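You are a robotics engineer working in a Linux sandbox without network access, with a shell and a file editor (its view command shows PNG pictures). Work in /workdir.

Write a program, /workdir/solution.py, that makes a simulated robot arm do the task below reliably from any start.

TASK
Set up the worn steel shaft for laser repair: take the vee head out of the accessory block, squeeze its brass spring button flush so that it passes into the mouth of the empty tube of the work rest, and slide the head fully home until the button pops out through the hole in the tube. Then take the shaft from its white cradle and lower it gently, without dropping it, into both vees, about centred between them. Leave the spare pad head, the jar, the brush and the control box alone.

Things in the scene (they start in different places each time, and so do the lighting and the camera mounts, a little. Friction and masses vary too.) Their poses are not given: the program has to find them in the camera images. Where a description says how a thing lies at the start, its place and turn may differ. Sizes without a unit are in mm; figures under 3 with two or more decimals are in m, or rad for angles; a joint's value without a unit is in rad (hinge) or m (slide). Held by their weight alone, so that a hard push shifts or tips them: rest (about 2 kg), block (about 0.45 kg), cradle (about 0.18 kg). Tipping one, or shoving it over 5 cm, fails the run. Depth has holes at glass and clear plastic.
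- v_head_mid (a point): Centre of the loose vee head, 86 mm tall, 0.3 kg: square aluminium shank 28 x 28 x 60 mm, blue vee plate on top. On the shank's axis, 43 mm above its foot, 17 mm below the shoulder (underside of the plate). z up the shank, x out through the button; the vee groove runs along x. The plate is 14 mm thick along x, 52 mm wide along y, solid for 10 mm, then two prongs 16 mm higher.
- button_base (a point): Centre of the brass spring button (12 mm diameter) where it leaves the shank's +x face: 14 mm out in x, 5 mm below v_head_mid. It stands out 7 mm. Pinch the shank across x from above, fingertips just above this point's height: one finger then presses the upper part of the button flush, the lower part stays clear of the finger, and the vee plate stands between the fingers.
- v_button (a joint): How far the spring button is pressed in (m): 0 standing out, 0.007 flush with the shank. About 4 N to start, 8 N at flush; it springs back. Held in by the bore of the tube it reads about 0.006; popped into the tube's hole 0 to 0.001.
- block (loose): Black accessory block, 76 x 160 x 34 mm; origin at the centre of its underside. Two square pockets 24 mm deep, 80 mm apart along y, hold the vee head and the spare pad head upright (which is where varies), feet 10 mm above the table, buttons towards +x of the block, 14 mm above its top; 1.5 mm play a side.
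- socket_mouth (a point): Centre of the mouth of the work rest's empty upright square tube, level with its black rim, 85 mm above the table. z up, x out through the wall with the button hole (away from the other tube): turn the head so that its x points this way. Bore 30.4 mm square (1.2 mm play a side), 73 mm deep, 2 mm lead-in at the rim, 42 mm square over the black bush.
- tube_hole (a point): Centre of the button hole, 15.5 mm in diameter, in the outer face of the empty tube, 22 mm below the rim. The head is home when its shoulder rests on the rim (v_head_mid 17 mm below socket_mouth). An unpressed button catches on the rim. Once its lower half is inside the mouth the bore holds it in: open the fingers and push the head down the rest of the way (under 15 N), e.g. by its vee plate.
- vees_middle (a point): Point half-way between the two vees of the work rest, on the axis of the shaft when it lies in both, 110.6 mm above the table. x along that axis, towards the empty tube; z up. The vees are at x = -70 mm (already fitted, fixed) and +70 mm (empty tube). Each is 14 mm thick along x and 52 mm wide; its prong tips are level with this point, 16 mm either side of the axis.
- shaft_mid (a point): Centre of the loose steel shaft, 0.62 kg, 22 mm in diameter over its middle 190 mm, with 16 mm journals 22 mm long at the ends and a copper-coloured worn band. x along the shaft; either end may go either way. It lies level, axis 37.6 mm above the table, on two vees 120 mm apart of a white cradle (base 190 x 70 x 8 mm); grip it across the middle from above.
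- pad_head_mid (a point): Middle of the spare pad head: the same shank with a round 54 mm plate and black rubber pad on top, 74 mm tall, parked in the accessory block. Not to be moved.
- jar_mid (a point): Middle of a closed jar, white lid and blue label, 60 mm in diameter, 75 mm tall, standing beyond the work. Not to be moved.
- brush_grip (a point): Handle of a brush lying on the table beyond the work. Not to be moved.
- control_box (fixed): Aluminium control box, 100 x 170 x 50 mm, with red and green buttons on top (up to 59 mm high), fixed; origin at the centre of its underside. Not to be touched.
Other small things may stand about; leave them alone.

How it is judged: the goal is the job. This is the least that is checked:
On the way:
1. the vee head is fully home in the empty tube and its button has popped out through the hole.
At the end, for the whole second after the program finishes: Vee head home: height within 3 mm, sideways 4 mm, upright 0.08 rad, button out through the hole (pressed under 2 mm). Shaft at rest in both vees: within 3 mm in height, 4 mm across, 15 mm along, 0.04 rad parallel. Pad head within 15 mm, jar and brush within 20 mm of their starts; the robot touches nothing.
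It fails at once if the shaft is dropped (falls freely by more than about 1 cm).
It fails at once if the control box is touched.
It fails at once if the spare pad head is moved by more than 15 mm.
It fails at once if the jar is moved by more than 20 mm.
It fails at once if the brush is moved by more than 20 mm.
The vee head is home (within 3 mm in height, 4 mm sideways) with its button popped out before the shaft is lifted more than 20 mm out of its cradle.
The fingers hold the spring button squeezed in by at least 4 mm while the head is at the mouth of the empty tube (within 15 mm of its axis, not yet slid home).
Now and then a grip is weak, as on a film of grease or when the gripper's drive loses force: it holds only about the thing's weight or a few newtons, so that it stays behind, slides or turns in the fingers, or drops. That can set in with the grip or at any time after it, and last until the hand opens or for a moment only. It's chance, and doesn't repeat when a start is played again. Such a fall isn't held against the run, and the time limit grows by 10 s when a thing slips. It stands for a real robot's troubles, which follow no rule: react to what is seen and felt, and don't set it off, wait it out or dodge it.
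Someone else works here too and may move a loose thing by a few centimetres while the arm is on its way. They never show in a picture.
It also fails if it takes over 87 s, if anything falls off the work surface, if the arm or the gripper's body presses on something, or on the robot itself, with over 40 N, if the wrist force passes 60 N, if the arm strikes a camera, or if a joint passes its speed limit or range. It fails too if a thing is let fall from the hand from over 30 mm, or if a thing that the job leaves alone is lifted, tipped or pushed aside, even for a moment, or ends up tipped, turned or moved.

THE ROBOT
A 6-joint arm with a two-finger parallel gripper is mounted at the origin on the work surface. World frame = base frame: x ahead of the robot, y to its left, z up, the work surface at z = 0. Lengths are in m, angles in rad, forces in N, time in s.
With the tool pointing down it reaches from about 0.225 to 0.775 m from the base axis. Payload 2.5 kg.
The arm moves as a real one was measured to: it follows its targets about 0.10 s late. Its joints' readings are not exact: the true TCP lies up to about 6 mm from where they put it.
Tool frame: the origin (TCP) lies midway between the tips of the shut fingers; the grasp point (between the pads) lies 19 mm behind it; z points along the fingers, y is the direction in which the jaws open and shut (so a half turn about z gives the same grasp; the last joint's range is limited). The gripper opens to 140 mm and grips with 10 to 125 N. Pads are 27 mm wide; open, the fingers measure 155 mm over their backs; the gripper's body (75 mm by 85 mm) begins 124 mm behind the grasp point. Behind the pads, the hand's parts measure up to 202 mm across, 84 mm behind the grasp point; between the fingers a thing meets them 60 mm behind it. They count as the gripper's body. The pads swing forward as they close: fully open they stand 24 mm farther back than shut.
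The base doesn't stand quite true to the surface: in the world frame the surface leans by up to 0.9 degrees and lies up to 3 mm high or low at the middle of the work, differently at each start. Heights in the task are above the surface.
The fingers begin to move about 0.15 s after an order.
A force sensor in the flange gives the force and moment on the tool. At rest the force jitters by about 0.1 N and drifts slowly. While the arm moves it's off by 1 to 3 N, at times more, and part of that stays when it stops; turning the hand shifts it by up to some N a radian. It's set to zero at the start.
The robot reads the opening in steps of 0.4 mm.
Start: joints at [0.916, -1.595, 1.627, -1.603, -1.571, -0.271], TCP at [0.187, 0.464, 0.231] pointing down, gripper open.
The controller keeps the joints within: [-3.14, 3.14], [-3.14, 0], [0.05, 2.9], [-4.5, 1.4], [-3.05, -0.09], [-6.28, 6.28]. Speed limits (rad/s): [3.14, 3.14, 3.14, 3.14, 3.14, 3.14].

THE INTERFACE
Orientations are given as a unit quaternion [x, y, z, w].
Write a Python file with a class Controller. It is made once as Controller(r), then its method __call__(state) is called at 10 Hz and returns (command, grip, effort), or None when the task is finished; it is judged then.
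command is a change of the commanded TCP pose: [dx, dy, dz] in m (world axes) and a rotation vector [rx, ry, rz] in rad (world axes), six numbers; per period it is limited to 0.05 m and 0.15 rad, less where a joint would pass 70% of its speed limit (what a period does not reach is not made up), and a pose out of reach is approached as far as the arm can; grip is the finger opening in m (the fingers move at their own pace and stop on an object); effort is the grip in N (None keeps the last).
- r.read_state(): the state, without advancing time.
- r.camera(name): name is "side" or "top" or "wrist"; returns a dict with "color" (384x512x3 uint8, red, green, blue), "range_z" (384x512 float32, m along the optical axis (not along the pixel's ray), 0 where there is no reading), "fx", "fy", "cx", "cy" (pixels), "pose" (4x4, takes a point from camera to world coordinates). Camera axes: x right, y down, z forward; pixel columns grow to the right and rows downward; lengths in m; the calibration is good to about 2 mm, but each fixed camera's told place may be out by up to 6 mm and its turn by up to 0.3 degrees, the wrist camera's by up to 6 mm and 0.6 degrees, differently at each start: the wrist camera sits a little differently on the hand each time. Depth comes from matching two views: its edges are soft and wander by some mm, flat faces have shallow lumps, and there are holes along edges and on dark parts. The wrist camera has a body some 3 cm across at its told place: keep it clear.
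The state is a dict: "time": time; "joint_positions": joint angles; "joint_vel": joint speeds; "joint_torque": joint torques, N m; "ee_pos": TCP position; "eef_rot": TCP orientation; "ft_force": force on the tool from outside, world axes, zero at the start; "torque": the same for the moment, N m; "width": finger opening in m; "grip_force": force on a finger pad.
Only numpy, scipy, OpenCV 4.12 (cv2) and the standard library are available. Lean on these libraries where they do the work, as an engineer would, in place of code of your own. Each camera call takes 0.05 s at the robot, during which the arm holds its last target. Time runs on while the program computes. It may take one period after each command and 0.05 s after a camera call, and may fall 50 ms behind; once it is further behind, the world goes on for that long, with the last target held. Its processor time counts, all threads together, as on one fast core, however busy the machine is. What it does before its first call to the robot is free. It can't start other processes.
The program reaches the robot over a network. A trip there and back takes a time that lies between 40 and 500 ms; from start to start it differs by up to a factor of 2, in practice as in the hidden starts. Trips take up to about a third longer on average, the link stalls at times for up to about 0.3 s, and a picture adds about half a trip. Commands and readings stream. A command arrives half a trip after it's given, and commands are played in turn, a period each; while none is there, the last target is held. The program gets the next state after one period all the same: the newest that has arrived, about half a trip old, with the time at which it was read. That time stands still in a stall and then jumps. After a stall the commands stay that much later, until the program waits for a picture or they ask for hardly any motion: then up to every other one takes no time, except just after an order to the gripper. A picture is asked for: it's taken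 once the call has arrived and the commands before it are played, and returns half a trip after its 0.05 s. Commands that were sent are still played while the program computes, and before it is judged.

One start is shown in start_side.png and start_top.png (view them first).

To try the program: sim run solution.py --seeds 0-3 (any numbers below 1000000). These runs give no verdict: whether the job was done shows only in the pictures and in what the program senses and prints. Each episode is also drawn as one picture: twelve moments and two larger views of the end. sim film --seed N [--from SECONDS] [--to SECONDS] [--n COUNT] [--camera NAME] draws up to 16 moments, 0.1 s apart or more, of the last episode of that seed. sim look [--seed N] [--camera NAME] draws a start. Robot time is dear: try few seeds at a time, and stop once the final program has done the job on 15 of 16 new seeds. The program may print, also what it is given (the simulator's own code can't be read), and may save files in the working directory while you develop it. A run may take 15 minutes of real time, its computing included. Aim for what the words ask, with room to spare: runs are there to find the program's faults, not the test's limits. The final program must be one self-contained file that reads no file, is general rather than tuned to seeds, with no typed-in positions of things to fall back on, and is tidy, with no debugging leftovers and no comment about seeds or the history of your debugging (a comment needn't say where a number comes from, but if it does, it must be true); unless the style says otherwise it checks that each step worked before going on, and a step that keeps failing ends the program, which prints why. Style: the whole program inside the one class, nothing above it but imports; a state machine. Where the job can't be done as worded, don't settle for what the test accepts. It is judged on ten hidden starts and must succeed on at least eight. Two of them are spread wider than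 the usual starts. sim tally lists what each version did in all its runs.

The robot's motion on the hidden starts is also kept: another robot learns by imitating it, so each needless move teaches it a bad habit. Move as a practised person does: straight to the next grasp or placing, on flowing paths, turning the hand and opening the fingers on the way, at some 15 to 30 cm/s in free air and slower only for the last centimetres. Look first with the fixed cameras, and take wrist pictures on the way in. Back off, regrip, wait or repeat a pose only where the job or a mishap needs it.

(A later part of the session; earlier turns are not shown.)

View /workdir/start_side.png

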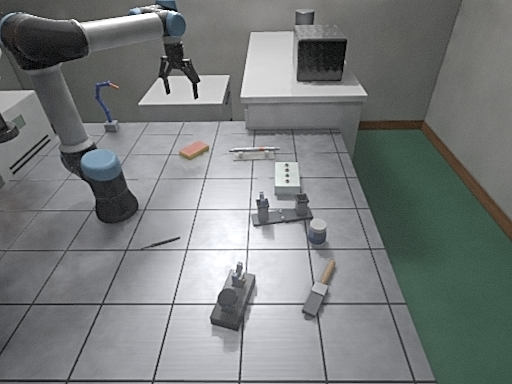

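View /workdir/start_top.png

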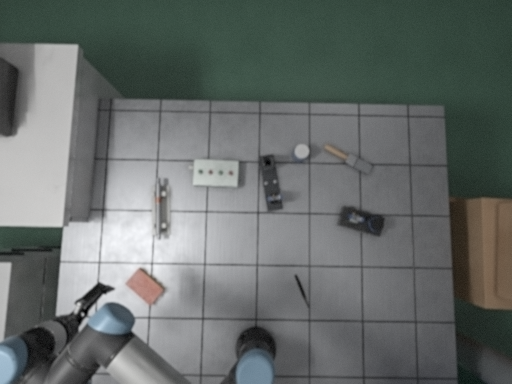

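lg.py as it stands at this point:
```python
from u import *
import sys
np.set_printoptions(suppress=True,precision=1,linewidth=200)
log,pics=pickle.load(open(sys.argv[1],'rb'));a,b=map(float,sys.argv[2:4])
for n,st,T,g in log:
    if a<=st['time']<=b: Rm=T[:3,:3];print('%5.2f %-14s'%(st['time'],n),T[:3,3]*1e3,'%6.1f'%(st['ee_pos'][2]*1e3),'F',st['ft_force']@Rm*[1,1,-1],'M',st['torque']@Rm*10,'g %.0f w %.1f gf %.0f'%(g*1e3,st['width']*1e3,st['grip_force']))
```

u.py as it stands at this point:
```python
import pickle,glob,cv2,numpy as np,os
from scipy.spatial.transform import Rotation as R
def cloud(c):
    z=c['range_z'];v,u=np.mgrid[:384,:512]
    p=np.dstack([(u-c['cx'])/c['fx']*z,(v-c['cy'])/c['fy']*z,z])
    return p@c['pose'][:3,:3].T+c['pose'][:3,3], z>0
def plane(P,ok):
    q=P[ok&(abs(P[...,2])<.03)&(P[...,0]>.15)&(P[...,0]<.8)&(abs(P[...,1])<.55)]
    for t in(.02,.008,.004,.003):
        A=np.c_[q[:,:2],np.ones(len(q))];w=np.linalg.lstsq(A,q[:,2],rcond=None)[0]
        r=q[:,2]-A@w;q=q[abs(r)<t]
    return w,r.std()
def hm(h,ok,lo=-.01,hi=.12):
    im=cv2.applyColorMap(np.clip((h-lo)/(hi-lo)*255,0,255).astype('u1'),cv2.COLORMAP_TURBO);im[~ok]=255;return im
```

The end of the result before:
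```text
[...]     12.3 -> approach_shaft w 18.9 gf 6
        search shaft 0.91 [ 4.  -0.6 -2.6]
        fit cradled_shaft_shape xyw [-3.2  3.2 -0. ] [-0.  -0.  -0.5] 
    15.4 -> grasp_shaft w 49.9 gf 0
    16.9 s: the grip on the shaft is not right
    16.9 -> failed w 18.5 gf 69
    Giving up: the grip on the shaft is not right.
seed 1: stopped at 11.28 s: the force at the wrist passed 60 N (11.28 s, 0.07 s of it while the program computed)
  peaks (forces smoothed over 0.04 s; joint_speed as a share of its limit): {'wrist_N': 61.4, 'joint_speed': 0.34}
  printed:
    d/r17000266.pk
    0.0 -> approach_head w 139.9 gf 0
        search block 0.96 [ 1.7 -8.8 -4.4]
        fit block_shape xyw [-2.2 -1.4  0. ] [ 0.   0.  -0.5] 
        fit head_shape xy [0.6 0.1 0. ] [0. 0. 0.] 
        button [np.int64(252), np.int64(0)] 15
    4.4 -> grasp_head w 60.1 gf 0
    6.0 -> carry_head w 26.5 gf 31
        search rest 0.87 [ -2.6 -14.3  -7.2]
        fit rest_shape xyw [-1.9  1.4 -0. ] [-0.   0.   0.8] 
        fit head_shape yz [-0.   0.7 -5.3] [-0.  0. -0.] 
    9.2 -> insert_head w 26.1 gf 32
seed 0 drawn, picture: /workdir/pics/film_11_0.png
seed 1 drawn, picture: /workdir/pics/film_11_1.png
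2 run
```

```bash
cd /workdir; python3 lg.py d/r17000183.pk 4.2 17; echo; python3 lg.py d/r17000266.pk 5.4 12; cat > pv.py <<'E'
from u import *
import sys
log,pics=pickle.load(open(sys.argv[1],'rb'));I=[]
for n,cam,c,st in pics[2:]:
    P,ok=cloud(c);I.append(np.vstack([cv2.convertScaleAbs(c['color'][...,::-1],alpha=1.3),hm(P[...,2],ok,-.01,.2)]));cv2.putText(I[-1],'%s %.1f'%(n,st['time']),(5,20),0,.6,(0,255,255),2)
I=I[int(sys.argv[2]):][:8] if len(sys.argv)>2 else I[:8]
while len(I)%4: I.append(I[0]*0)
cv2.imwrite('a.png',np.vstack([np.hstack(I[i:i+4]) for i in range(0,len(I),4)]))
E
python3 pv.py d/r17000183.pk
```

View /workdir/a.png

View /workdir/pics/film_11_1.png

```text
 4.21 grasp_head     [ 466.3 -207.2   84.8]  110.7 F [ 2.8 -7.5  0.8] M [2.5 1.1 0. ] g 60 w 60.1 gf 0
 4.32 grasp_head     [ 466.3 -207.    73.7]  101.1 F [ 3.6 -8.2  0.2] M [2.8 1.3 0.3] g 60 w 60.1 gf 0
 4.42 grasp_head     [ 466.3 -206.8   62.9]   91.6 F [ 4.  -8.6  0.6] M [2.7 0.9 0.2] g 60 w 60.1 gf 0
 4.52 grasp_head     [ 466.2 -206.7   56.3]   80.8 F [ 3.3 -8.5 -0. ] M [3.1 1.1 0.1] g 60 w 60.1 gf 0
 4.62 grasp_head     [ 466.2 -206.6   51.7]   69.0 F [ 2.6 -8.5  0.1] M [2.8 1.  0.2] g 60 w 60.1 gf 0
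 4.72 grasp_head     [ 466.2 -206.6   48.9]   60.8 F [ 3.2 -8.7  0.2] M [2.8 1.  0.1] g 60 w 60.1 gf 0
 4.82 grasp_head     [ 466.2 -206.6   48.9]   54.8 F [ 3.2 -8.5 -0.1] M [2.8 1.  0.1] g 0 w 60.1 gf 0
 4.92 grasp_head     [ 466.2 -206.6   48.9]   50.8 F [ 3.2 -8.1  0.3] M [2.8 0.8 0.3] g 0 w 60.1 gf 0
 5.02 grasp_head     [ 466.2 -206.6   48.9]   49.0 F [ 3.4 -8.7  0. ] M [2.8 1.1 0.2] g 0 w 60.1 gf 0
 5.12 grasp_head     [ 466.2 -206.6   48.9]   48.9 F [ 3.4 -8.7  0.2] M [2.9 1.  0.2] g 0 w 43.8 gf 0
 5.22 carry_head     [ 466.2 -206.6   52.1]   49.4 F [  2.8 -10.2   6.4] M [ 7.8 -0.2 -0.1] g 0 w 26.5 gf 31
 5.32 carry_head     [ 466.2 -206.8   60.9]   49.3 F [  3.2 -10.1   6.1] M [ 7. -0. -0.] g 0 w 26.5 gf 31
 5.42 carry_head     [ 466.3 -206.9   70.5]   50.1 F [ 3.5 -8.6 -4.1] M [ 2.9  1.1 -0.1] g 0 w 26.5 gf 30
 5.51 carry_head     [ 466.3 -207.    81.4]   54.7 F [ 3.1 -9.  -4.1] M [2.8 1.  0.2] g 0 w 26.5 gf 30
 5.62 carry_head     [ 466.3 -207.    98. ]   64.2 F [ 3.7 -8.7 -3.6] M [3.1 0.8 0.3] g 0 w 26.5 gf 30
 5.72 carry_head     [ 466.3 -207.1  120.3]   74.2 F [ 2.  -8.7 -3.5] M [2.7 0.2 0.1] g 0 w 26.5 gf 30
 5.82 carry_head     [ 467.7 -205.1  143. ]   87.4 F [ 1.8 -8.9 -4. ] M [2.8 0.3 0.1] g 0 w 26.5 gf 30
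 5.92 carry_head     [ 473.7 -196.6  159.1]  106.1 F [ 0.8 -8.6 -3.7] M [2.8 0.1 0.1] g 0 w 26.5 gf 30
 6.02 carry_head     [ 483.1 -183.3  168.7]  128.2 F [ 1.3 -9.  -3.1] M [3.4 0.  0.1] g 0 w 26.5 gf 30
 6.12 carry_head     [ 494.5 -167.2  173.6]  148.1 F [ 0.5 -9.1 -2.9] M [ 3.9 -0.5  0. ] g 0 w 26.5 gf 30
 6.22 carry_head     [ 507.2 -149.3  175.1]  161.9 F [-1.6 -9.1 -2.3] M [ 3.4 -0.7 -0.1] g 0 w 26.5 gf 30
 6.33 carry_head     [ 519.8 -131.5  175.3]  170.4 F [-0.8 -8.6 -1.7] M [ 3.3 -0.4  0.1] g 0 w 26.5 gf 30
 6.41 carry_head     [ 533.  -112.8  175.4]  173.5 F [-0.6 -7.  -3.1] M [ 2.3 -0.7 -0.1] g 0 w 26.5 gf 30
 6.52 carry_head     [547.5 -92.4 174.7]  174.8 F [-0.9 -6.9 -3.8] M [ 1.3  0.2 -0.1] g 0 w 26.5 gf 30
 6.60 carry_head     [559.7 -75.2 172. ]  175.0 F [-1.5 -6.4 -3.6] M [ 2.5 -1.1 -0.3] g 0 w 26.5 gf 30
 6.72 carry_head     [568.1 -63.2 167. ]  174.9 F [-1.4 -4.6 -2.3] M [ 1.8 -0.5 -0.1] g 0 w 26.5 gf 30
 6.82 carry_head     [571.9 -58.  160.1]  173.6 F [-0.5 -4.1 -3.3] M [ 1.1  0.3 -0.1] g 0 w 26.5 gf 30
 6.92 carry_head     [572.2 -57.5 156.9]  170.2 F [ 0.5 -5.  -2.3] M [ 0.8  0.9 -0. ] g 0 w 26.5 gf 30
 7.02 insert_head    [571.2 -56.1 154.3]  164.6 F [ 0.4 -3.8 -2.7] M [ 0.5  1.  -0.1] g 0 w 26.5 gf 30
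 7.28 insert_head    [568.6 -52.3 147.1]  156.6 F [ 0.3 -3.6 -2.8] M [ 1.2 -0.1 -0.2] g 0 w 26.5 gf 30
 7.38 insert_head    [566.1 -48.6 138.7]  155.3 F [ 0.1 -3.8 -2.6] M [ 1.3  0.1 -0.2] g 0 w 26.5 gf 30
 7.48 insert_head    [565.  -47.  132.8]  151.1 F [ 0.4 -3.6 -2.4] M [ 1.1 -0.3  0. ] g 0 w 26.5 gf 30
 7.58 insert_head    [565.  -46.9 127.4]  143.7 F [ 0.1 -3.3 -3.3] M [ 1.2  0.  -0.1] g 0 w 26.5 gf 30
 7.68 insert_head    [565.  -46.9 125.7]  136.4 F [ 0.5 -5.1 -2.9] M [ 1.7  0.4 -0. ] g 0 w 26.5 gf 30
 7.77 insert_head    [565.  -46.9 124.5]  131.5 F [ 0.7 -4.4 -2.9] M [ 1.6  0.3 -0.1] g 0 w 26.5 gf 30
 7.88 insert_head    [565.  -46.8 123.3]  126.9 F [ 0.7 -4.1 -2.9] M [ 1.5  0.1 -0. ] g 0 w 26.5 gf 30
 7.99 insert_head    [564.9 -46.8 119.1]  124.9 F [ 0.1 -4.7 -3. ] M [1.4 0.1 0. ] g 0 w 26.5 gf 30
 8.08 insert_head    [564.9 -46.7 114.3]  123.8 F [ 0.6 -4.1 -2.7] M [ 1.4  0.2 -0. ] g 0 w 26.5 gf 30
 8.18 insert_head    [564.9 -46.7 109.6]  121.6 F [ 0.5 -4.4 -2.4] M [ 1.3  0.1 -0.1] g 0 w 26.5 gf 30
 8.28 insert_head    [564.9 -46.6 104.9]  117.4 F [ 0.4 -4.3 -2.7] M [ 1.5 -0.1  0. ] g 0 w 26.5 gf 30
 8.38 insert_head    [564.9 -46.5 100.2]  112.7 F [ 0.4 -4.9 -2.4] M [ 1.5  0.3 -0.1] g 0 w 26.5 gf 30
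 8.47 insert_head    [564.8 -46.5  95.4]  108.4 F [ 0.1 -4.6 -2.5] M [ 1.3 -0.  -0.1] g 0 w 26.5 gf 30
 8.58 insert_head    [564.8 -46.4  90.7]  103.3 F [ 0.5 -4.4 -3.3] M [ 1.5  0.  -0.2] g 0 w 26.5 gf 30
 8.68 insert_head    [564.8 -46.4  86.7]   98.6 F [ 0.1 -4.5 -3.2] M [1.5 0.1 0. ] g 0 w 26.5 gf 30
 8.78 insert_head    [564.8 -46.4  85.4]   93.9 F [ 0.3 -3.6 -2.8] M [ 1.5  0.1 -0.1] g 0 w 26.5 gf 30
 8.88 insert_head    [564.8 -46.4  85.4]   89.7 F [ 0.3 -4.6 -3.5] M [ 1.3  0.2 -0.1] g 0 w 26.5 gf 30
 8.97 push_home      [564.8 -46.4  85.4]   86.4 F [-0.4 -4.6 -2.9] M [ 1.6 -0.1 -0.2] g 40 w 26.5 gf 30
 9.08 push_home      [564.8 -46.4  85.4]   85.2 F [ 0.1 -5.  -2.9] M [ 1.6 -0.  -0.1] g 40 w 26.5 gf 30
 9.18 push_home      [564.8 -46.4  85.4]   85.1 F [ 0.1 -4.8 -2.7] M [ 1.5 -0.1 -0. ] g 40 w 26.5 gf 30
 9.28 push_home      [564.8 -46.4  88.4]   85.3 F [ 0.2 -4.3  0.6] M [ 1.2 -0.  -0.2] g 40 w 38.9 gf 0
 9.38 push_home      [564.9 -46.5  97.4]   85.4 F [ 0.5 -4.4  0.2] M [ 1.5  0.1 -0.1] g 40 w 40.1 gf 0
 9.45 push_home      [564.9 -46.6 106.4]   85.8 F [ 0.3 -4.5 -0.2] M [1.5 0.  0. ] g 40 w 40.1 gf 0
 9.57 push_home      [564.9 -46.7 109.4]   90.2 F [ 0.1 -4.4 -0.9] M [ 1.5  0.1 -0.2] g 40 w 40.1 gf 0
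 9.68 push_home      [564.9 -46.7 109.4]   99.9 F [-0.  -4.  -0.5] M [ 1.3  0.1 -0.1] g 19 w 40.1 gf 0
 9.95 push_home      [564.9 -46.7 109.4]  109.4 F [ 0.3 -4.4 -0.1] M [ 1.3 -0.  -0.1] g 19 w 40.1 gf 0
10.04 push_home      [564.9 -46.7 109.4]  109.4 F [ 0.3 -4.7 -0.2] M [ 1.5 -0.1 -0.1] g 19 w 40.1 gf 0
10.15 push_home      [564.9 -46.6 107.2]  109.4 F [ 0.2 -4.5 -0.4] M [ 1.3 -0.1 -0. ] g 19 w 23.8 gf 0
10.25 push_home      [564.9 -46.6 104.1]  109.4 F [ 0.2 -4.6 -0.1] M [ 1.6 -0.1  0. ] g 19 w 18.9 gf 0
10.33 push_home      [564.9 -46.5 100.9]  108.9 F [ 0.3 -4.3 -0.1] M [ 1.3  0.1 -0. ] g 19 w 18.9 gf 0
10.44 push_home      [564.8 -46.4  97.8]  106.5 F [ 1.  -4.5  0.2] M [ 1.3  0.1 -0.1] g 19 w 18.9 gf 0
10.55 push_home      [564.8 -46.4  94.7]  103.2 F [ 0.4 -4.3  0.5] M [ 1.6 -0.1 -0. ] g 19 w 18.9 gf 0
10.65 push_home      [564.8 -46.3  91.6]  100.1 F [-0.  -4.1  0.7] M [ 1.4  0.  -0.1] g 19 w 18.9 gf 0
10.75 push_home      [564.8 -46.2  88.5]   97.0 F [ 0.2 -4.8  0.7] M [1.6 0.  0. ] g 19 w 18.9 gf 0
10.85 push_home      [564.8 -46.2  86.2]   93.8 F [ 0.3 -4.7  0.2] M [ 1.5  0.1 -0.1] g 19 w 18.9 gf 0
10.95 push_home      [564.8 -46.2  86.2]   90.7 F [ 0.2 -4.1  0.1] M [ 1.5  0.1 -0. ] g 19 w 18.9 gf 0
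11.05 push_home      [564.8 -46.2  86.2]   87.9 F [ 0.4 -4.   0.2] M [ 1.3  0.  -0.1] g 19 w 18.9 gf 0
11.14 push_home      [564.8 -46.2  85.8]   86.5 F [ 0.2 -5.1  0.1] M [ 1.6  0.2 -0.1] g 19 w 18.9 gf 0
11.25 push_home      [564.8 -46.2  85.4]   86.2 F [ 0.2 -4.7  0.1] M [1.6 0.  0. ] g 19 w 18.9 gf 0
11.34 push_home      [564.8 -46.2  85. ]   86.1 F [ 0.5 -4.8 -0.1] M [ 1.5 -0.  -0.1] g 19 w 18.9 gf 0
11.45 push_home      [564.8 -46.2  84.6]   85.7 F [ 0.4 -4.8 -0. ] M [ 1.5  0.1 -0.1] g 19 w 18.9 gf 0
11.55 push_home      [564.8 -46.2  84.2]   85.3 F [ 0.6 -4.4  0.2] M [ 1.6  0.1 -0. ] g 19 w 18.9 gf 0
11.65 push_home      [564.8 -46.2  83.8]   84.9 F [ 0.5 -4.5  0.5] M [ 1.4 -0.  -0.2] g 19 w 18.9 gf 0
11.75 push_home      [564.8 -46.2  83.4]   84.5 F [ 0.  -4.4  0.3] M [ 1.4  0.2 -0.1] g 19 w 18.9 gf 0
11.84 push_home      [564.8 -46.2  83. ]   84.2 F [ 0.1 -4.5  0.2] M [ 1.3  0.  -0.1] g 19 w 18.9 gf 0
11.95 push_home      [564.8 -46.2  82.6]   83.7 F [ 0.2 -3.9 -0. ] M [ 1.2 -0.  -0.2] g 19 w 18.9 gf 0
12.05 push_home      [564.8 -46.1  82.2]   83.4 F [ 0.6 -4.9  2.2] M [ 2.7  1.  -0. ] g 19 w 18.9 gf 1
12.15 push_home      [564.8 -46.1  82.2]   83.2 F [ 1.3 -6.4  6.9] M [ 9.1  3.6 -0. ] g 19 w 18.9 gf 3
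12.24 push_home      [564.8 -46.1  82.2]   83.1 F [ 2.1 -8.3 10.9] M [14.8  6.  -0.2] g 19 w 18.9 gf 5
12.35 approach_shaft [564.8 -46.2  85.6]   83.1 F [ 2.5 -9.3 12.9] M [17.9  7.3 -0. ] g 50 w 18.9 gf 6
12.60 approach_shaft [564.8 -46.3  94.8]   83.1 F [ 2.4 -9.2 13. ] M [18.   7.3 -0.1] g 50 w 18.9 gf 6
12.70 approach_shaft [564.8 -46.4 104.6]   83.8 F [ 0.2 -4.4 -0.4] M [ 1.3 -0.  -0. ] g 50 w 18.9 gf 0
12.81 approach_shaft [564.9 -46.5 114.5]   89.3 F [ 0.8 -4.4 -0.8] M [ 1.3  0.1 -0. ] g 50 w 35.2 gf 0
12.91 approach_shaft [564.9 -46.5 127.9]   98.4 F [ 0.1 -4.5 -1. ] M [ 1.3  0.1 -0. ] g 50 w 49.9 gf 0
13.01 approach_shaft [561.7 -39.8 142.3]  108.2 F [-0.6 -4.  -0.4] M [ 1.1  0.1 -0.2] g 50 w 49.9 gf 0
13.10 approach_shaft [552.9 -21.1 148.7]  118.5 F [ 0.5 -4.2 -1.4] M [ 1.2  0.  -0. ] g 50 w 49.9 gf 0
13.21 approach_shaft [542.8   0.2 151.1]  133.0 F [-1.5 -3.4 -0.3] M [ 0.8 -1.1 -0.2] g 50 w 49.9 gf 0
13.31 approach_shaft [532.8  21.4 151.7]  144.0 F [-1.7 -2.9 -0.1] M [ 0.6 -1.4 -0.2] g 50 w 49.9 gf 0
13.40 approach_shaft [524.   39.8 151.9]  149.0 F [-0.9 -2.6  0. ] M [ 0.7 -0.7 -0.2] g 50 w 49.9 gf 0
13.51 approach_shaft [515.7  57.6 152.1]  151.3 F [-0.2 -2.9 -0.2] M [ 0.7 -0.3 -0. ] g 50 w 49.9 gf 0
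13.60 approach_shaft [507.5  74.7 152.3]  151.8 F [-0.5 -2.2 -1. ] M [ 0.8  0.  -0.2] g 50 w 49.9 gf 0
13.71 approach_shaft [499.6  91.5 152.5]  152.1 F [-1.  -1.5 -0.3] M [ 0.2 -0.1 -0. ] g 50 w 49.9 gf 0
13.81 approach_shaft [491.7 108.1 152.6]  152.2 F [-1.6 -0.8  0.4] M [ 0.2 -0.1 -0. ] g 50 w 49.9 gf 0
13.90 approach_shaft [483.9 124.6 152.8]  152.4 F [-1.3  0.1  0.1] M [ 0.  -0.2  0. ] g 50 w 49.9 gf 0
14.01 approach_shaft [476.2 141.  153. ]  152.6 F [-0.2  1.1  0.8] M [-0.5  0.2  0. ] g 50 w 49.9 gf 0
14.11 approach_shaft [468.3 157.7 153.1]  152.7 F [1.3 1.4 0.7] M [-0.2  0.5  0.1] g 50 w 49.9 gf 0
14.21 approach_shaft [460.3 174.5 153.3]  152.9 F [2.  2.8 0.3] M [-1.1  0.5  0.3] g 50 w 49.9 gf 0
14.31 approach_shaft [452.1 191.8 153.5]  153.0 F [2.2 2.4 0.5] M [-1.2  0.9  0.3] g 50 w 49.9 gf 0
14.41 approach_shaft [443.7 209.7 153.7]  153.2 F [ 3.3  4.3 -0.1] M [-1.3  0.9  0.3] g 50 w 49.9 gf 0
14.51 approach_shaft [434.9 228.3 153.9]  153.4 F [3.4 3.9 1.2] M [-1.5  1.1  0.3] g 50 w 49.9 gf 0
14.60 approach_shaft [425.5 248.  154.1]  153.5 F [4.  4.  0.1] M [-1.8  1.4  0.5] g 50 w 49.9 gf 0
14.71 approach_shaft [415.6 269.1 154.2]  153.8 F [4.3 4.9 0.2] M [-1.7  1.5  0.5] g 50 w 49.9 gf 0
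14.81 approach_shaft [405.2 291.  150.5]  153.9 F [5.6 4.4 1.2] M [-1.9  1.7  0.5] g 50 w 49.9 gf 0
14.91 approach_shaft [395.4 311.7 137.5]  154.1 F [ 4.3  6.5 -0.9] M [-2.2  2.   0.5] g 50 w 49.9 gf 0
15.01 approach_shaft [390.1 323.  117.6]  152.9 F [ 5.   6.9 -0.1] M [-2.1  2.1  0.7] g 50 w 49.9 gf 0
15.11 approach_shaft [388.4 326.5 101.1]  146.2 F [5.4 5.6 1.8] M [-2.2  2.   0.6] g 50 w 49.9 gf 0
15.19 approach_shaft [388.1 327.1  90.9]  134.4 F [6.4 5.2 1.9] M [-0.9  1.6  0.7] g 50 w 49.9 gf 0
15.31 approach_shaft [388.1 327.2  87.5]  113.3 F [ 4.6  5.6 -0.4] M [-1.4  1.6  0.6] g 50 w 49.9 gf 0
15.41 grasp_shaft    [388.1 326.9  84.1]   98.7 F [5.4 6.6 0.6] M [-1.7  1.8  0.8] g 50 w 49.9 gf 0
15.67 grasp_shaft    [388.2 326.1  73.9]   87.5 F [6.  6.4 0.2] M [-2.2  2.   0.9] g 50 w 49.9 gf 0
15.77 grasp_shaft    [388.2 325.1  59.4]   86.1 F [5.8 6.3 0.8] M [-2.3  1.8  0.8] g 50 w 49.9 gf 0
15.88 grasp_shaft    [388.1 325.1  46.6]   79.2 F [5.9 6.2 0.4] M [-2.1  1.8  0.7] g 50 w 49.9 gf 0
15.97 grasp_shaft    [387.9 325.1  35.3]   69.4 F [5.8 5.8 0.6] M [-2.2  2.1  0.9] g 50 w 49.9 gf 0
16.07 grasp_shaft    [387.9 325.2  29. ]   56.0 F [6.2 6.8 0.5] M [-2.2  2.2  0.7] g 50 w 49.9 gf 0
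16.18 grasp_shaft    [387.8 325.2  24. ]   42.6 F [5.7 6.3 0.4] M [-2.1  2.3  0.8] g 50 w 49.9 gf 0
16.27 grasp_shaft    [387.8 325.2  20.9]   33.3 F [ 5.9  6.6 -0.1] M [-2.1  2.2  0.6] g 50 w 49.9 gf 0
16.38 grasp_shaft    [387.8 325.2  20.9]   27.4 F [5.2 6.7 0.1] M [-2.2  2.4  0.8] g 0 w 49.9 gf 0
16.40 grasp_shaft    [387.8 325.2  20.9]   26.1 F [5.  6.7 0. ] M [-2.3  2.1  0.7] g 0 w 49.9 gf 0
16.57 grasp_shaft    [387.8 325.2  20.9]   21.1 F [5.7 6.3 0. ] M [-2.2  2.2  0.8] g 0 w 49.9 gf 0
16.68 grasp_shaft    [387.8 325.2  20.9]   20.9 F [5.7 6.1 0.4] M [-2.   2.3  0.8] g 0 w 49.9 gf 0
16.77 grasp_shaft    [387.8 325.2  20.9]   20.9 F [5.7 6.1 0.3] M [-2.1  2.1  0.7] g 0 w 27.6 gf 0
16.87 failed         [387.8 325.2  20.9]   21.2 F [3.4 6.2 6.1] M [-2.  -5.5  1.2] g 0 w 18.5 gf 69

 5.43 grasp_head     [ 508.3 -421.7   47.9]   69.7 F [ 2.2  3.1 -0.6] M [-0.6  0.2  0.3] g 60 w 60.1 gf 0
 5.55 grasp_head     [ 508.3 -421.7   47.9]   58.6 F [2.3 3.5 0.1] M [-0.6  0.2  0.3] g 0 w 60.1 gf 0
 5.65 grasp_head     [ 508.3 -421.7   47.9]   52.7 F [ 2.6  3.2 -0.6] M [-0.6  0.3  0.3] g 0 w 60.1 gf 0
 5.74 grasp_head     [ 508.3 -421.7   47.9]   49.3 F [2.8 2.9 0. ] M [-0.5  0.1  0.3] g 0 w 60.1 gf 0
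 5.85 grasp_head     [ 508.3 -421.7   47.9]   48.0 F [2.4 3.  0.3] M [-0.7  0.1  0.4] g 0 w 59.0 gf 0
 5.94 grasp_head     [ 508.3 -421.7   47.9]   47.9 F [2.5 2.7 0.5] M [-0.7  0.1  0.4] g 0 w 37.8 gf 0
 6.04 carry_head     [ 508.4 -421.7   51.3]   48.4 F [2.  1.4 4.8] M [ 4.4 -1.7  0.2] g 0 w 26.5 gf 31
 6.15 carry_head     [ 508.5 -421.7   60.5]   48.4 F [2.2 1.3 4.5] M [ 4.3 -1.2  0.3] g 0 w 26.5 gf 31
 6.25 carry_head     [ 508.5 -421.8   70.3]   48.5 F [1.8 2.3 0.1] M [ 1.1 -2.8  0.4] g 0 w 26.5 gf 31
 6.36 carry_head     [ 508.6 -421.8   82.1]   50.7 F [ 2.9  2.9 -4.3] M [-0.5  0.3  0.4] g 0 w 26.5 gf 31
 6.44 carry_head     [ 508.7 -421.8  100.4]   56.7 F [ 2.7  3.6 -3.4] M [-0.5  0.1  0.3] g 0 w 26.5 gf 31
 6.53 carry_head     [ 508.7 -421.8  125.4]   64.5 F [ 2.1  3.3 -3.2] M [-0.6 -0.   0.3] g 0 w 26.5 gf 31
 6.65 carry_head     [ 508.9 -415.8  151.8]   78.4 F [ 2.2  2.9 -4.2] M [-0.6  0.2  0.2] g 0 w 26.5 gf 31
 6.76 carry_head     [ 509.5 -395.5  169.1]   96.4 F [ 2.1  3.3 -4. ] M [-0.6  0.2  0.5] g 0 w 26.5 gf 31
 6.86 carry_head     [ 510.2 -369.3  175.7]  119.6 F [ 2.2  3.5 -3.7] M [ 0.2 -1.7  0.4] g 0 w 26.5 gf 31
 6.93 carry_head     [ 511.  -342.1  176.7]  138.8 F [ 0.9  1.1 -2.1] M [ 0.9 -3.5  0.5] g 0 w 26.5 gf 31
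 7.03 carry_head     [ 511.8 -315.   176.8]  160.1 F [ 0.7  2.7 -1.4] M [ 0.8 -2.3  0.4] g 0 w 26.5 gf 31
 7.15 carry_head     [ 512.5 -288.   176.9]  173.0 F [ 3.3  3.4 -1.3] M [-0.1 -0.4  0.5] g 0 w 26.5 gf 31
 7.24 carry_head     [ 513.3 -261.1  177. ]  176.0 F [ 1.5  2.7 -3.2] M [-0.3  0.1  0.3] g 0 w 26.5 gf 31
 7.34 carry_head     [ 514.1 -234.2  177.1]  176.5 F [ 2.1  2.4 -2.5] M [-0.3  0.   0.5] g 0 w 26.5 gf 31
 7.43 carry_head     [ 514.8 -207.3  177.2]  176.6 F [ 2.   3.9 -2.3] M [-0.5  0.1  0.4] g 0 w 26.5 gf 31
 7.56 carry_head     [ 515.6 -180.5  177.2]  176.8 F [ 1.8  3.1 -2.9] M [-0.5  0.2  0.5] g 0 w 26.5 gf 31
 7.66 carry_head     [ 516.3 -153.7  177.3]  176.9 F [ 1.7  2.6 -1.8] M [-0.7  0.1  0.5] g 0 w 26.5 gf 30
 7.72 carry_head     [ 517.1 -126.9  177.4]  176.9 F [ 1.8  4.  -2.3] M [-0.4  1.   0.5] g 0 w 26.1 gf 32
 7.86 carry_head     [ 517.9 -100.   177.5]  177.0 F [ 2.6  3.7 -3. ] M [-0.5  0.   0.5] g 0 w 26.1 gf 32
 7.95 carry_head     [518.6 -73.1 177.6]  177.1 F [ 1.7  5.4 -1.7] M [-0.5  0.1  0.6] g 0 w 26.1 gf 32
 8.04 carry_head     [519.4 -46.2 177.7]  177.2 F [ 2.9  3.9 -3.3] M [-0.2  0.1  0.6] g 0 w 26.1 gf 32
 8.13 carry_head     [520.2 -19.2 177.8]  177.3 F [ 2.   5.2 -2.5] M [-0.4  0.1  0.5] g 0 w 26.1 gf 32
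 8.26 carry_head     [520.9   7.8 177.9]  177.4 F [ 2.   4.1 -2.7] M [-0.5 -0.1  0.5] g 0 w 26.1 gf 32
 8.35 carry_head     [521.7  35.  178. ]  177.6 F [ 3.   4.2 -2.6] M [-0.2  0.2  0.5] g 0 w 26.1 gf 32
 8.43 carry_head     [522.5  62.2 178.1]  177.6 F [ 1.9  5.  -2.3] M [-0.4  0.1  0.7] g 0 w 26.1 gf 32
 8.55 carry_head     [523.3  89.5 178.2]  177.7 F [ 3.1  5.3 -2.6] M [-0.4  0.1  0.8] g 0 w 26.1 gf 32
 8.64 carry_head     [524.  116.9 178.3]  177.8 F [ 2.7  4.8 -2.7] M [-0.4  0.1  0.6] g 0 w 26.1 gf 32
 8.75 carry_head     [524.8 144.3 177.8]  177.9 F [ 2.   5.6 -2.6] M [-0.5  0.1  0.8] g 0 w 26.1 gf 32
 8.85 carry_head     [525.5 167.8 175.2]  178.0 F [ 1.7  5.1 -2.4] M [-0.3  0.1  0.7] g 0 w 26.1 gf 32
 8.95 carry_head     [525.9 183.8 170. ]  178.1 F [ 3.   5.  -3.1] M [-0.4  0.1  0.6] g 0 w 26.1 gf 32
 9.06 carry_head     [526.1 190.8 162.9]  177.6 F [ 1.8  6.3 -2.8] M [-1.2  1.   0.8] g 0 w 26.1 gf 32
 9.14 carry_head     [526.2 191.4 159.6]  175.9 F [ 4.   6.7 -1.6] M [-2.4  1.9  0.7] g 0 w 26.1 gf 32
 9.25 insert_head    [527.1 189.7 156.8]  171.3 F [ 3.7  7.4 -1.6] M [-2.8  2.6  0.6] g 0 w 26.1 gf 32
 9.60 insert_head    [529.6 184.9 148.4]  159.4 F [ 2.6  5.9 -2. ] M [-0.4 -0.   0.7] g 0 w 26.1 gf 32
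 9.71 insert_head    [532.  180.3 138.6]  158.8 F [ 3.   6.2 -1.4] M [-0.7  0.5  0.7] g 0 w 26.1 gf 32
 9.79 insert_head    [532.5 179.2 132.6]  156.3 F [ 3.3  5.5 -0.6] M [-0.9  1.1  0.6] g 0 w 26.1 gf 32
 9.90 insert_head    [532.4 179.2 128. ]  148.8 F [ 3.2  5.7 -1.8] M [-0.5  0.3  0.7] g 0 w 26.1 gf 32
 9.98 insert_head    [532.4 179.2 126.8]  141.5 F [ 2.5  6.2 -3.2] M [-0.3 -1.2  0.9] g 0 w 26.1 gf 32
10.11 insert_head    [532.4 179.2 125.7]  133.3 F [ 2.7  5.9 -1.9] M [-0.5 -0.4  0.8] g 0 w 26.1 gf 32
10.20 insert_head    [532.3 179.2 122.7]  129.0 F [ 2.6  6.3 -2.4] M [-0.6 -0.   0.7] g 0 w 26.1 gf 32
10.30 insert_head    [532.2 179.2 117.8]  126.9 F [ 2.4  6.1 -2.3] M [-0.6  0.   0.9] g 0 w 26.1 gf 32
10.40 insert_head    [532.1 179.2 112.9]  125.6 F [ 2.7  6.1 -1.6] M [-0.5  0.3  0.7] g 0 w 26.1 gf 32
10.49 insert_head    [532.1 179.2 108. ]  123.3 F [ 2.8  6.2 -1.6] M [-0.7  1.1  0.8] g 0 w 26.1 gf 32
10.61 insert_head    [532.  179.2 103.1]  118.2 F [ 2.4  6.4 -2.4] M [-0.6  0.7  0.9] g 0 w 26.1 gf 32
10.70 insert_head    [531.9 179.2  98.2]  113.8 F [ 2.8  5.8 -1.8] M [-0.7  0.4  0.8] g 0 w 26.1 gf 32
10.80 insert_head    [531.8 179.2  93.3]  108.9 F [ 3.3  6.  -2.1] M [-0.7  0.2  0.9] g 0 w 26.1 gf 32
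10.89 insert_head    [531.7 179.2  88.4]  104.3 F [ 2.9  6.1 -2.3] M [-0.6  0.3  0.8] g 0 w 26.1 gf 32
```

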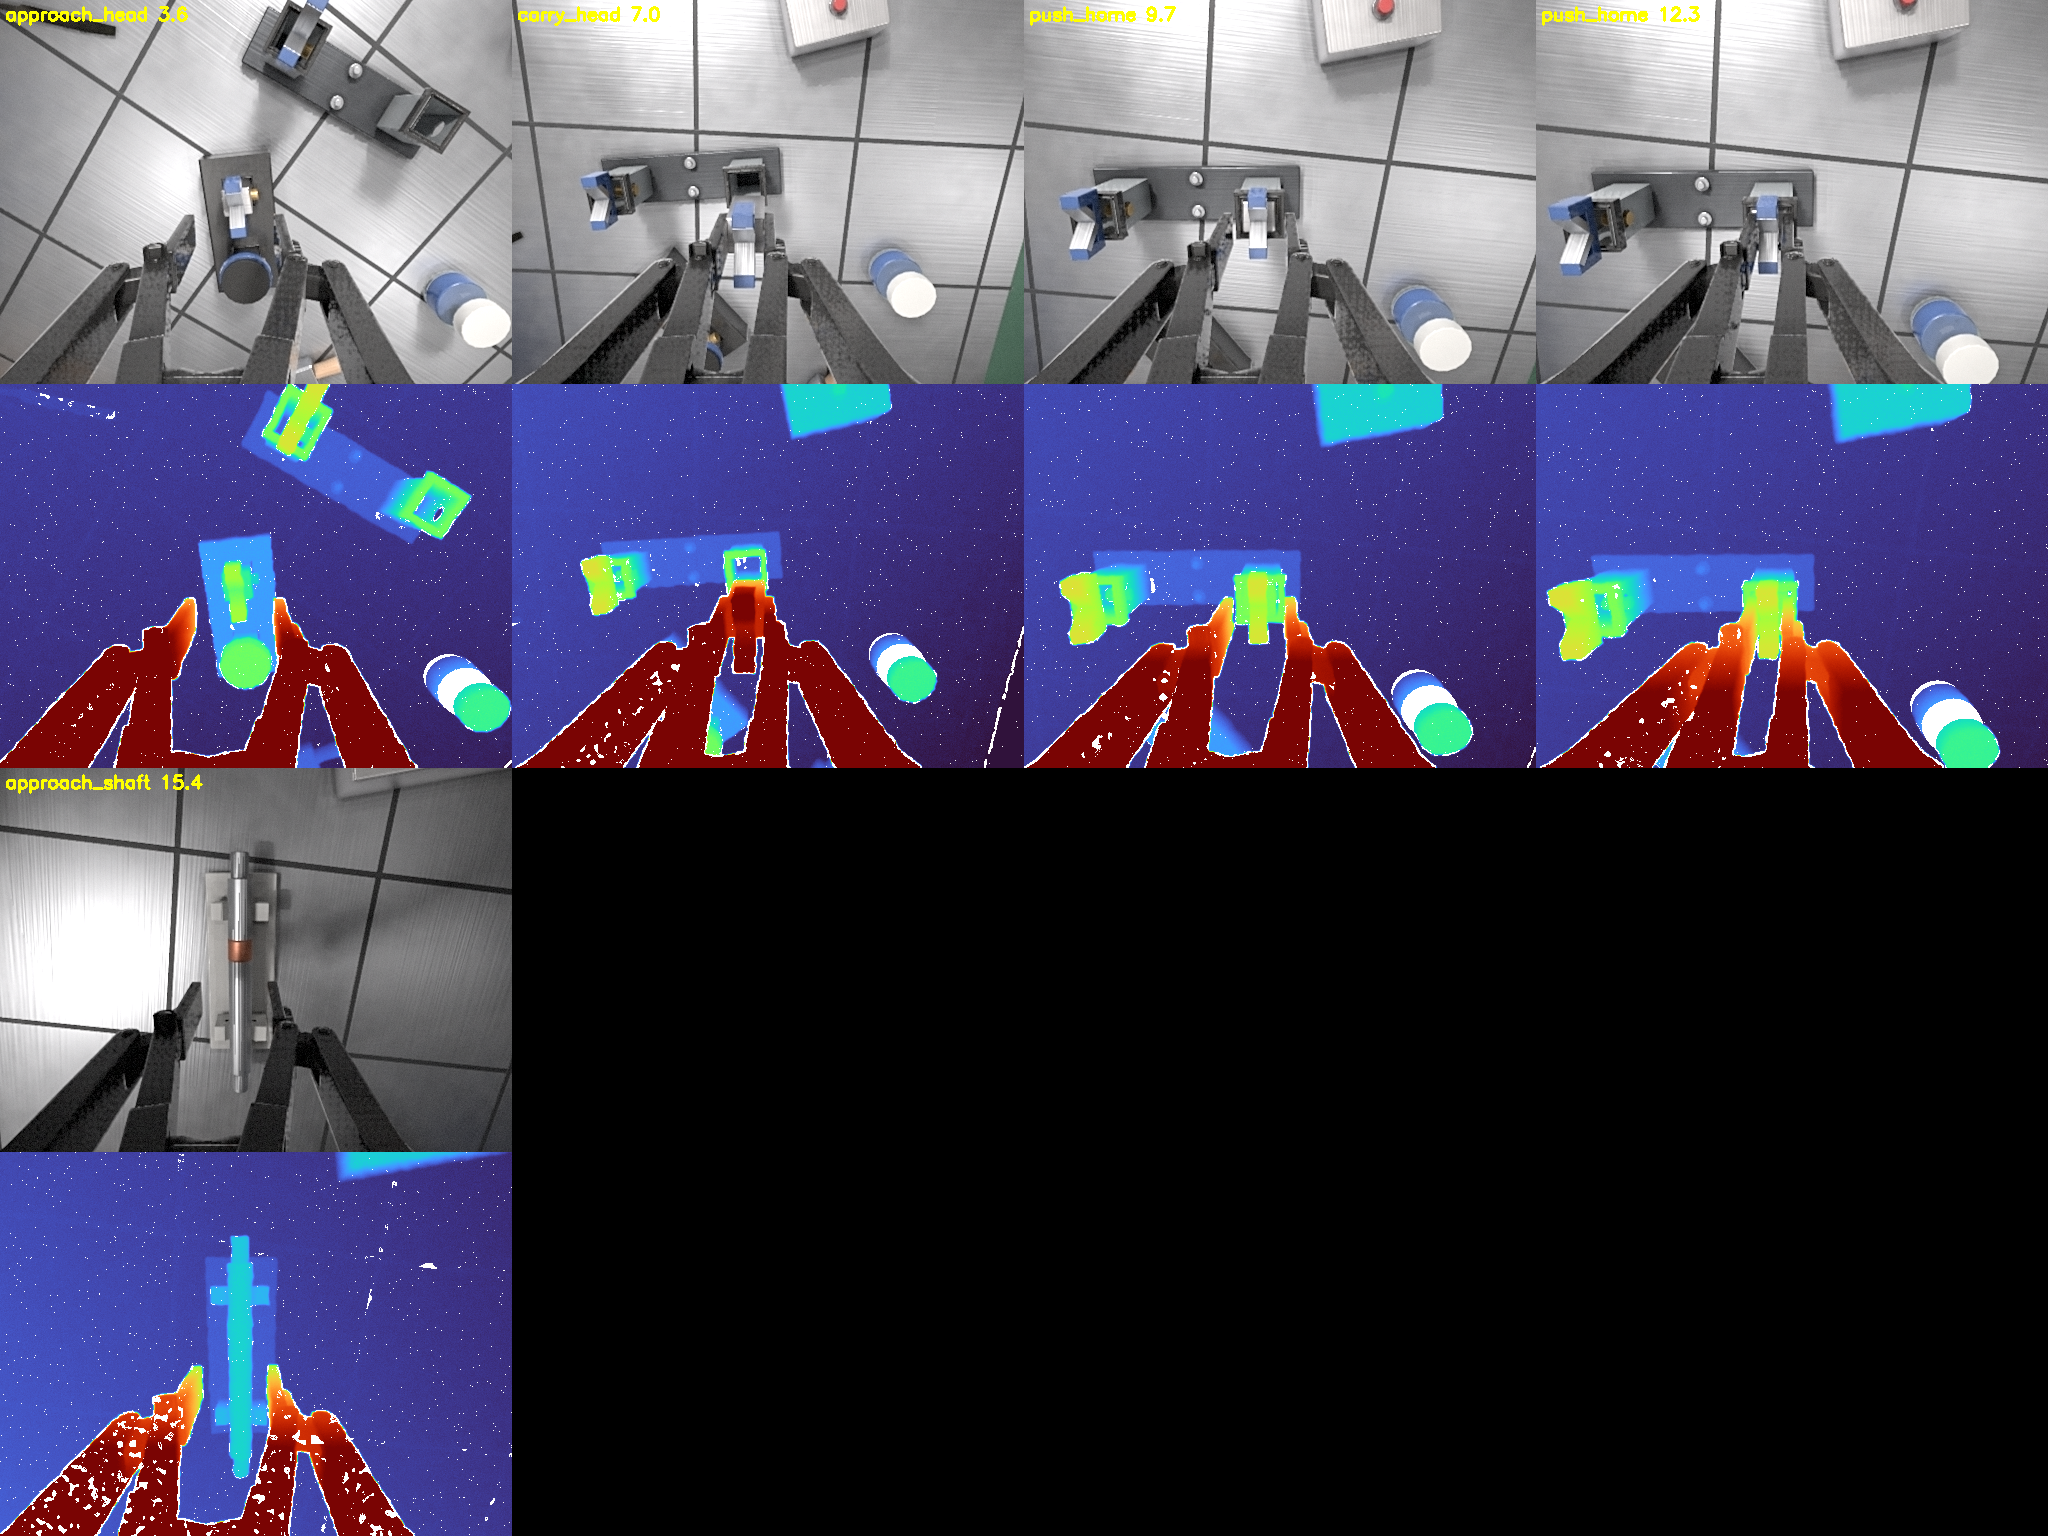

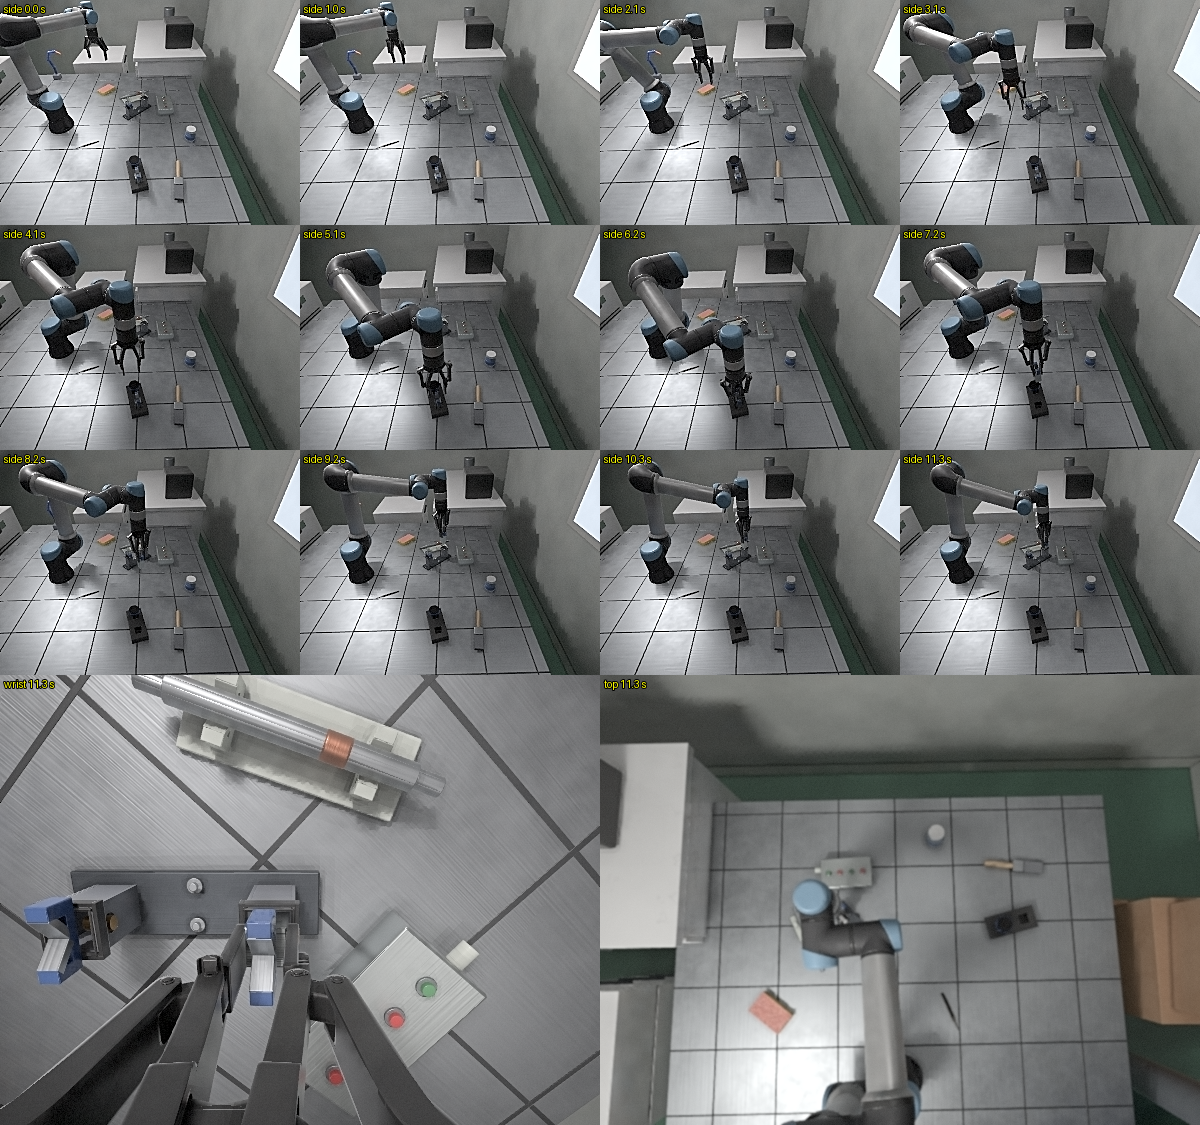

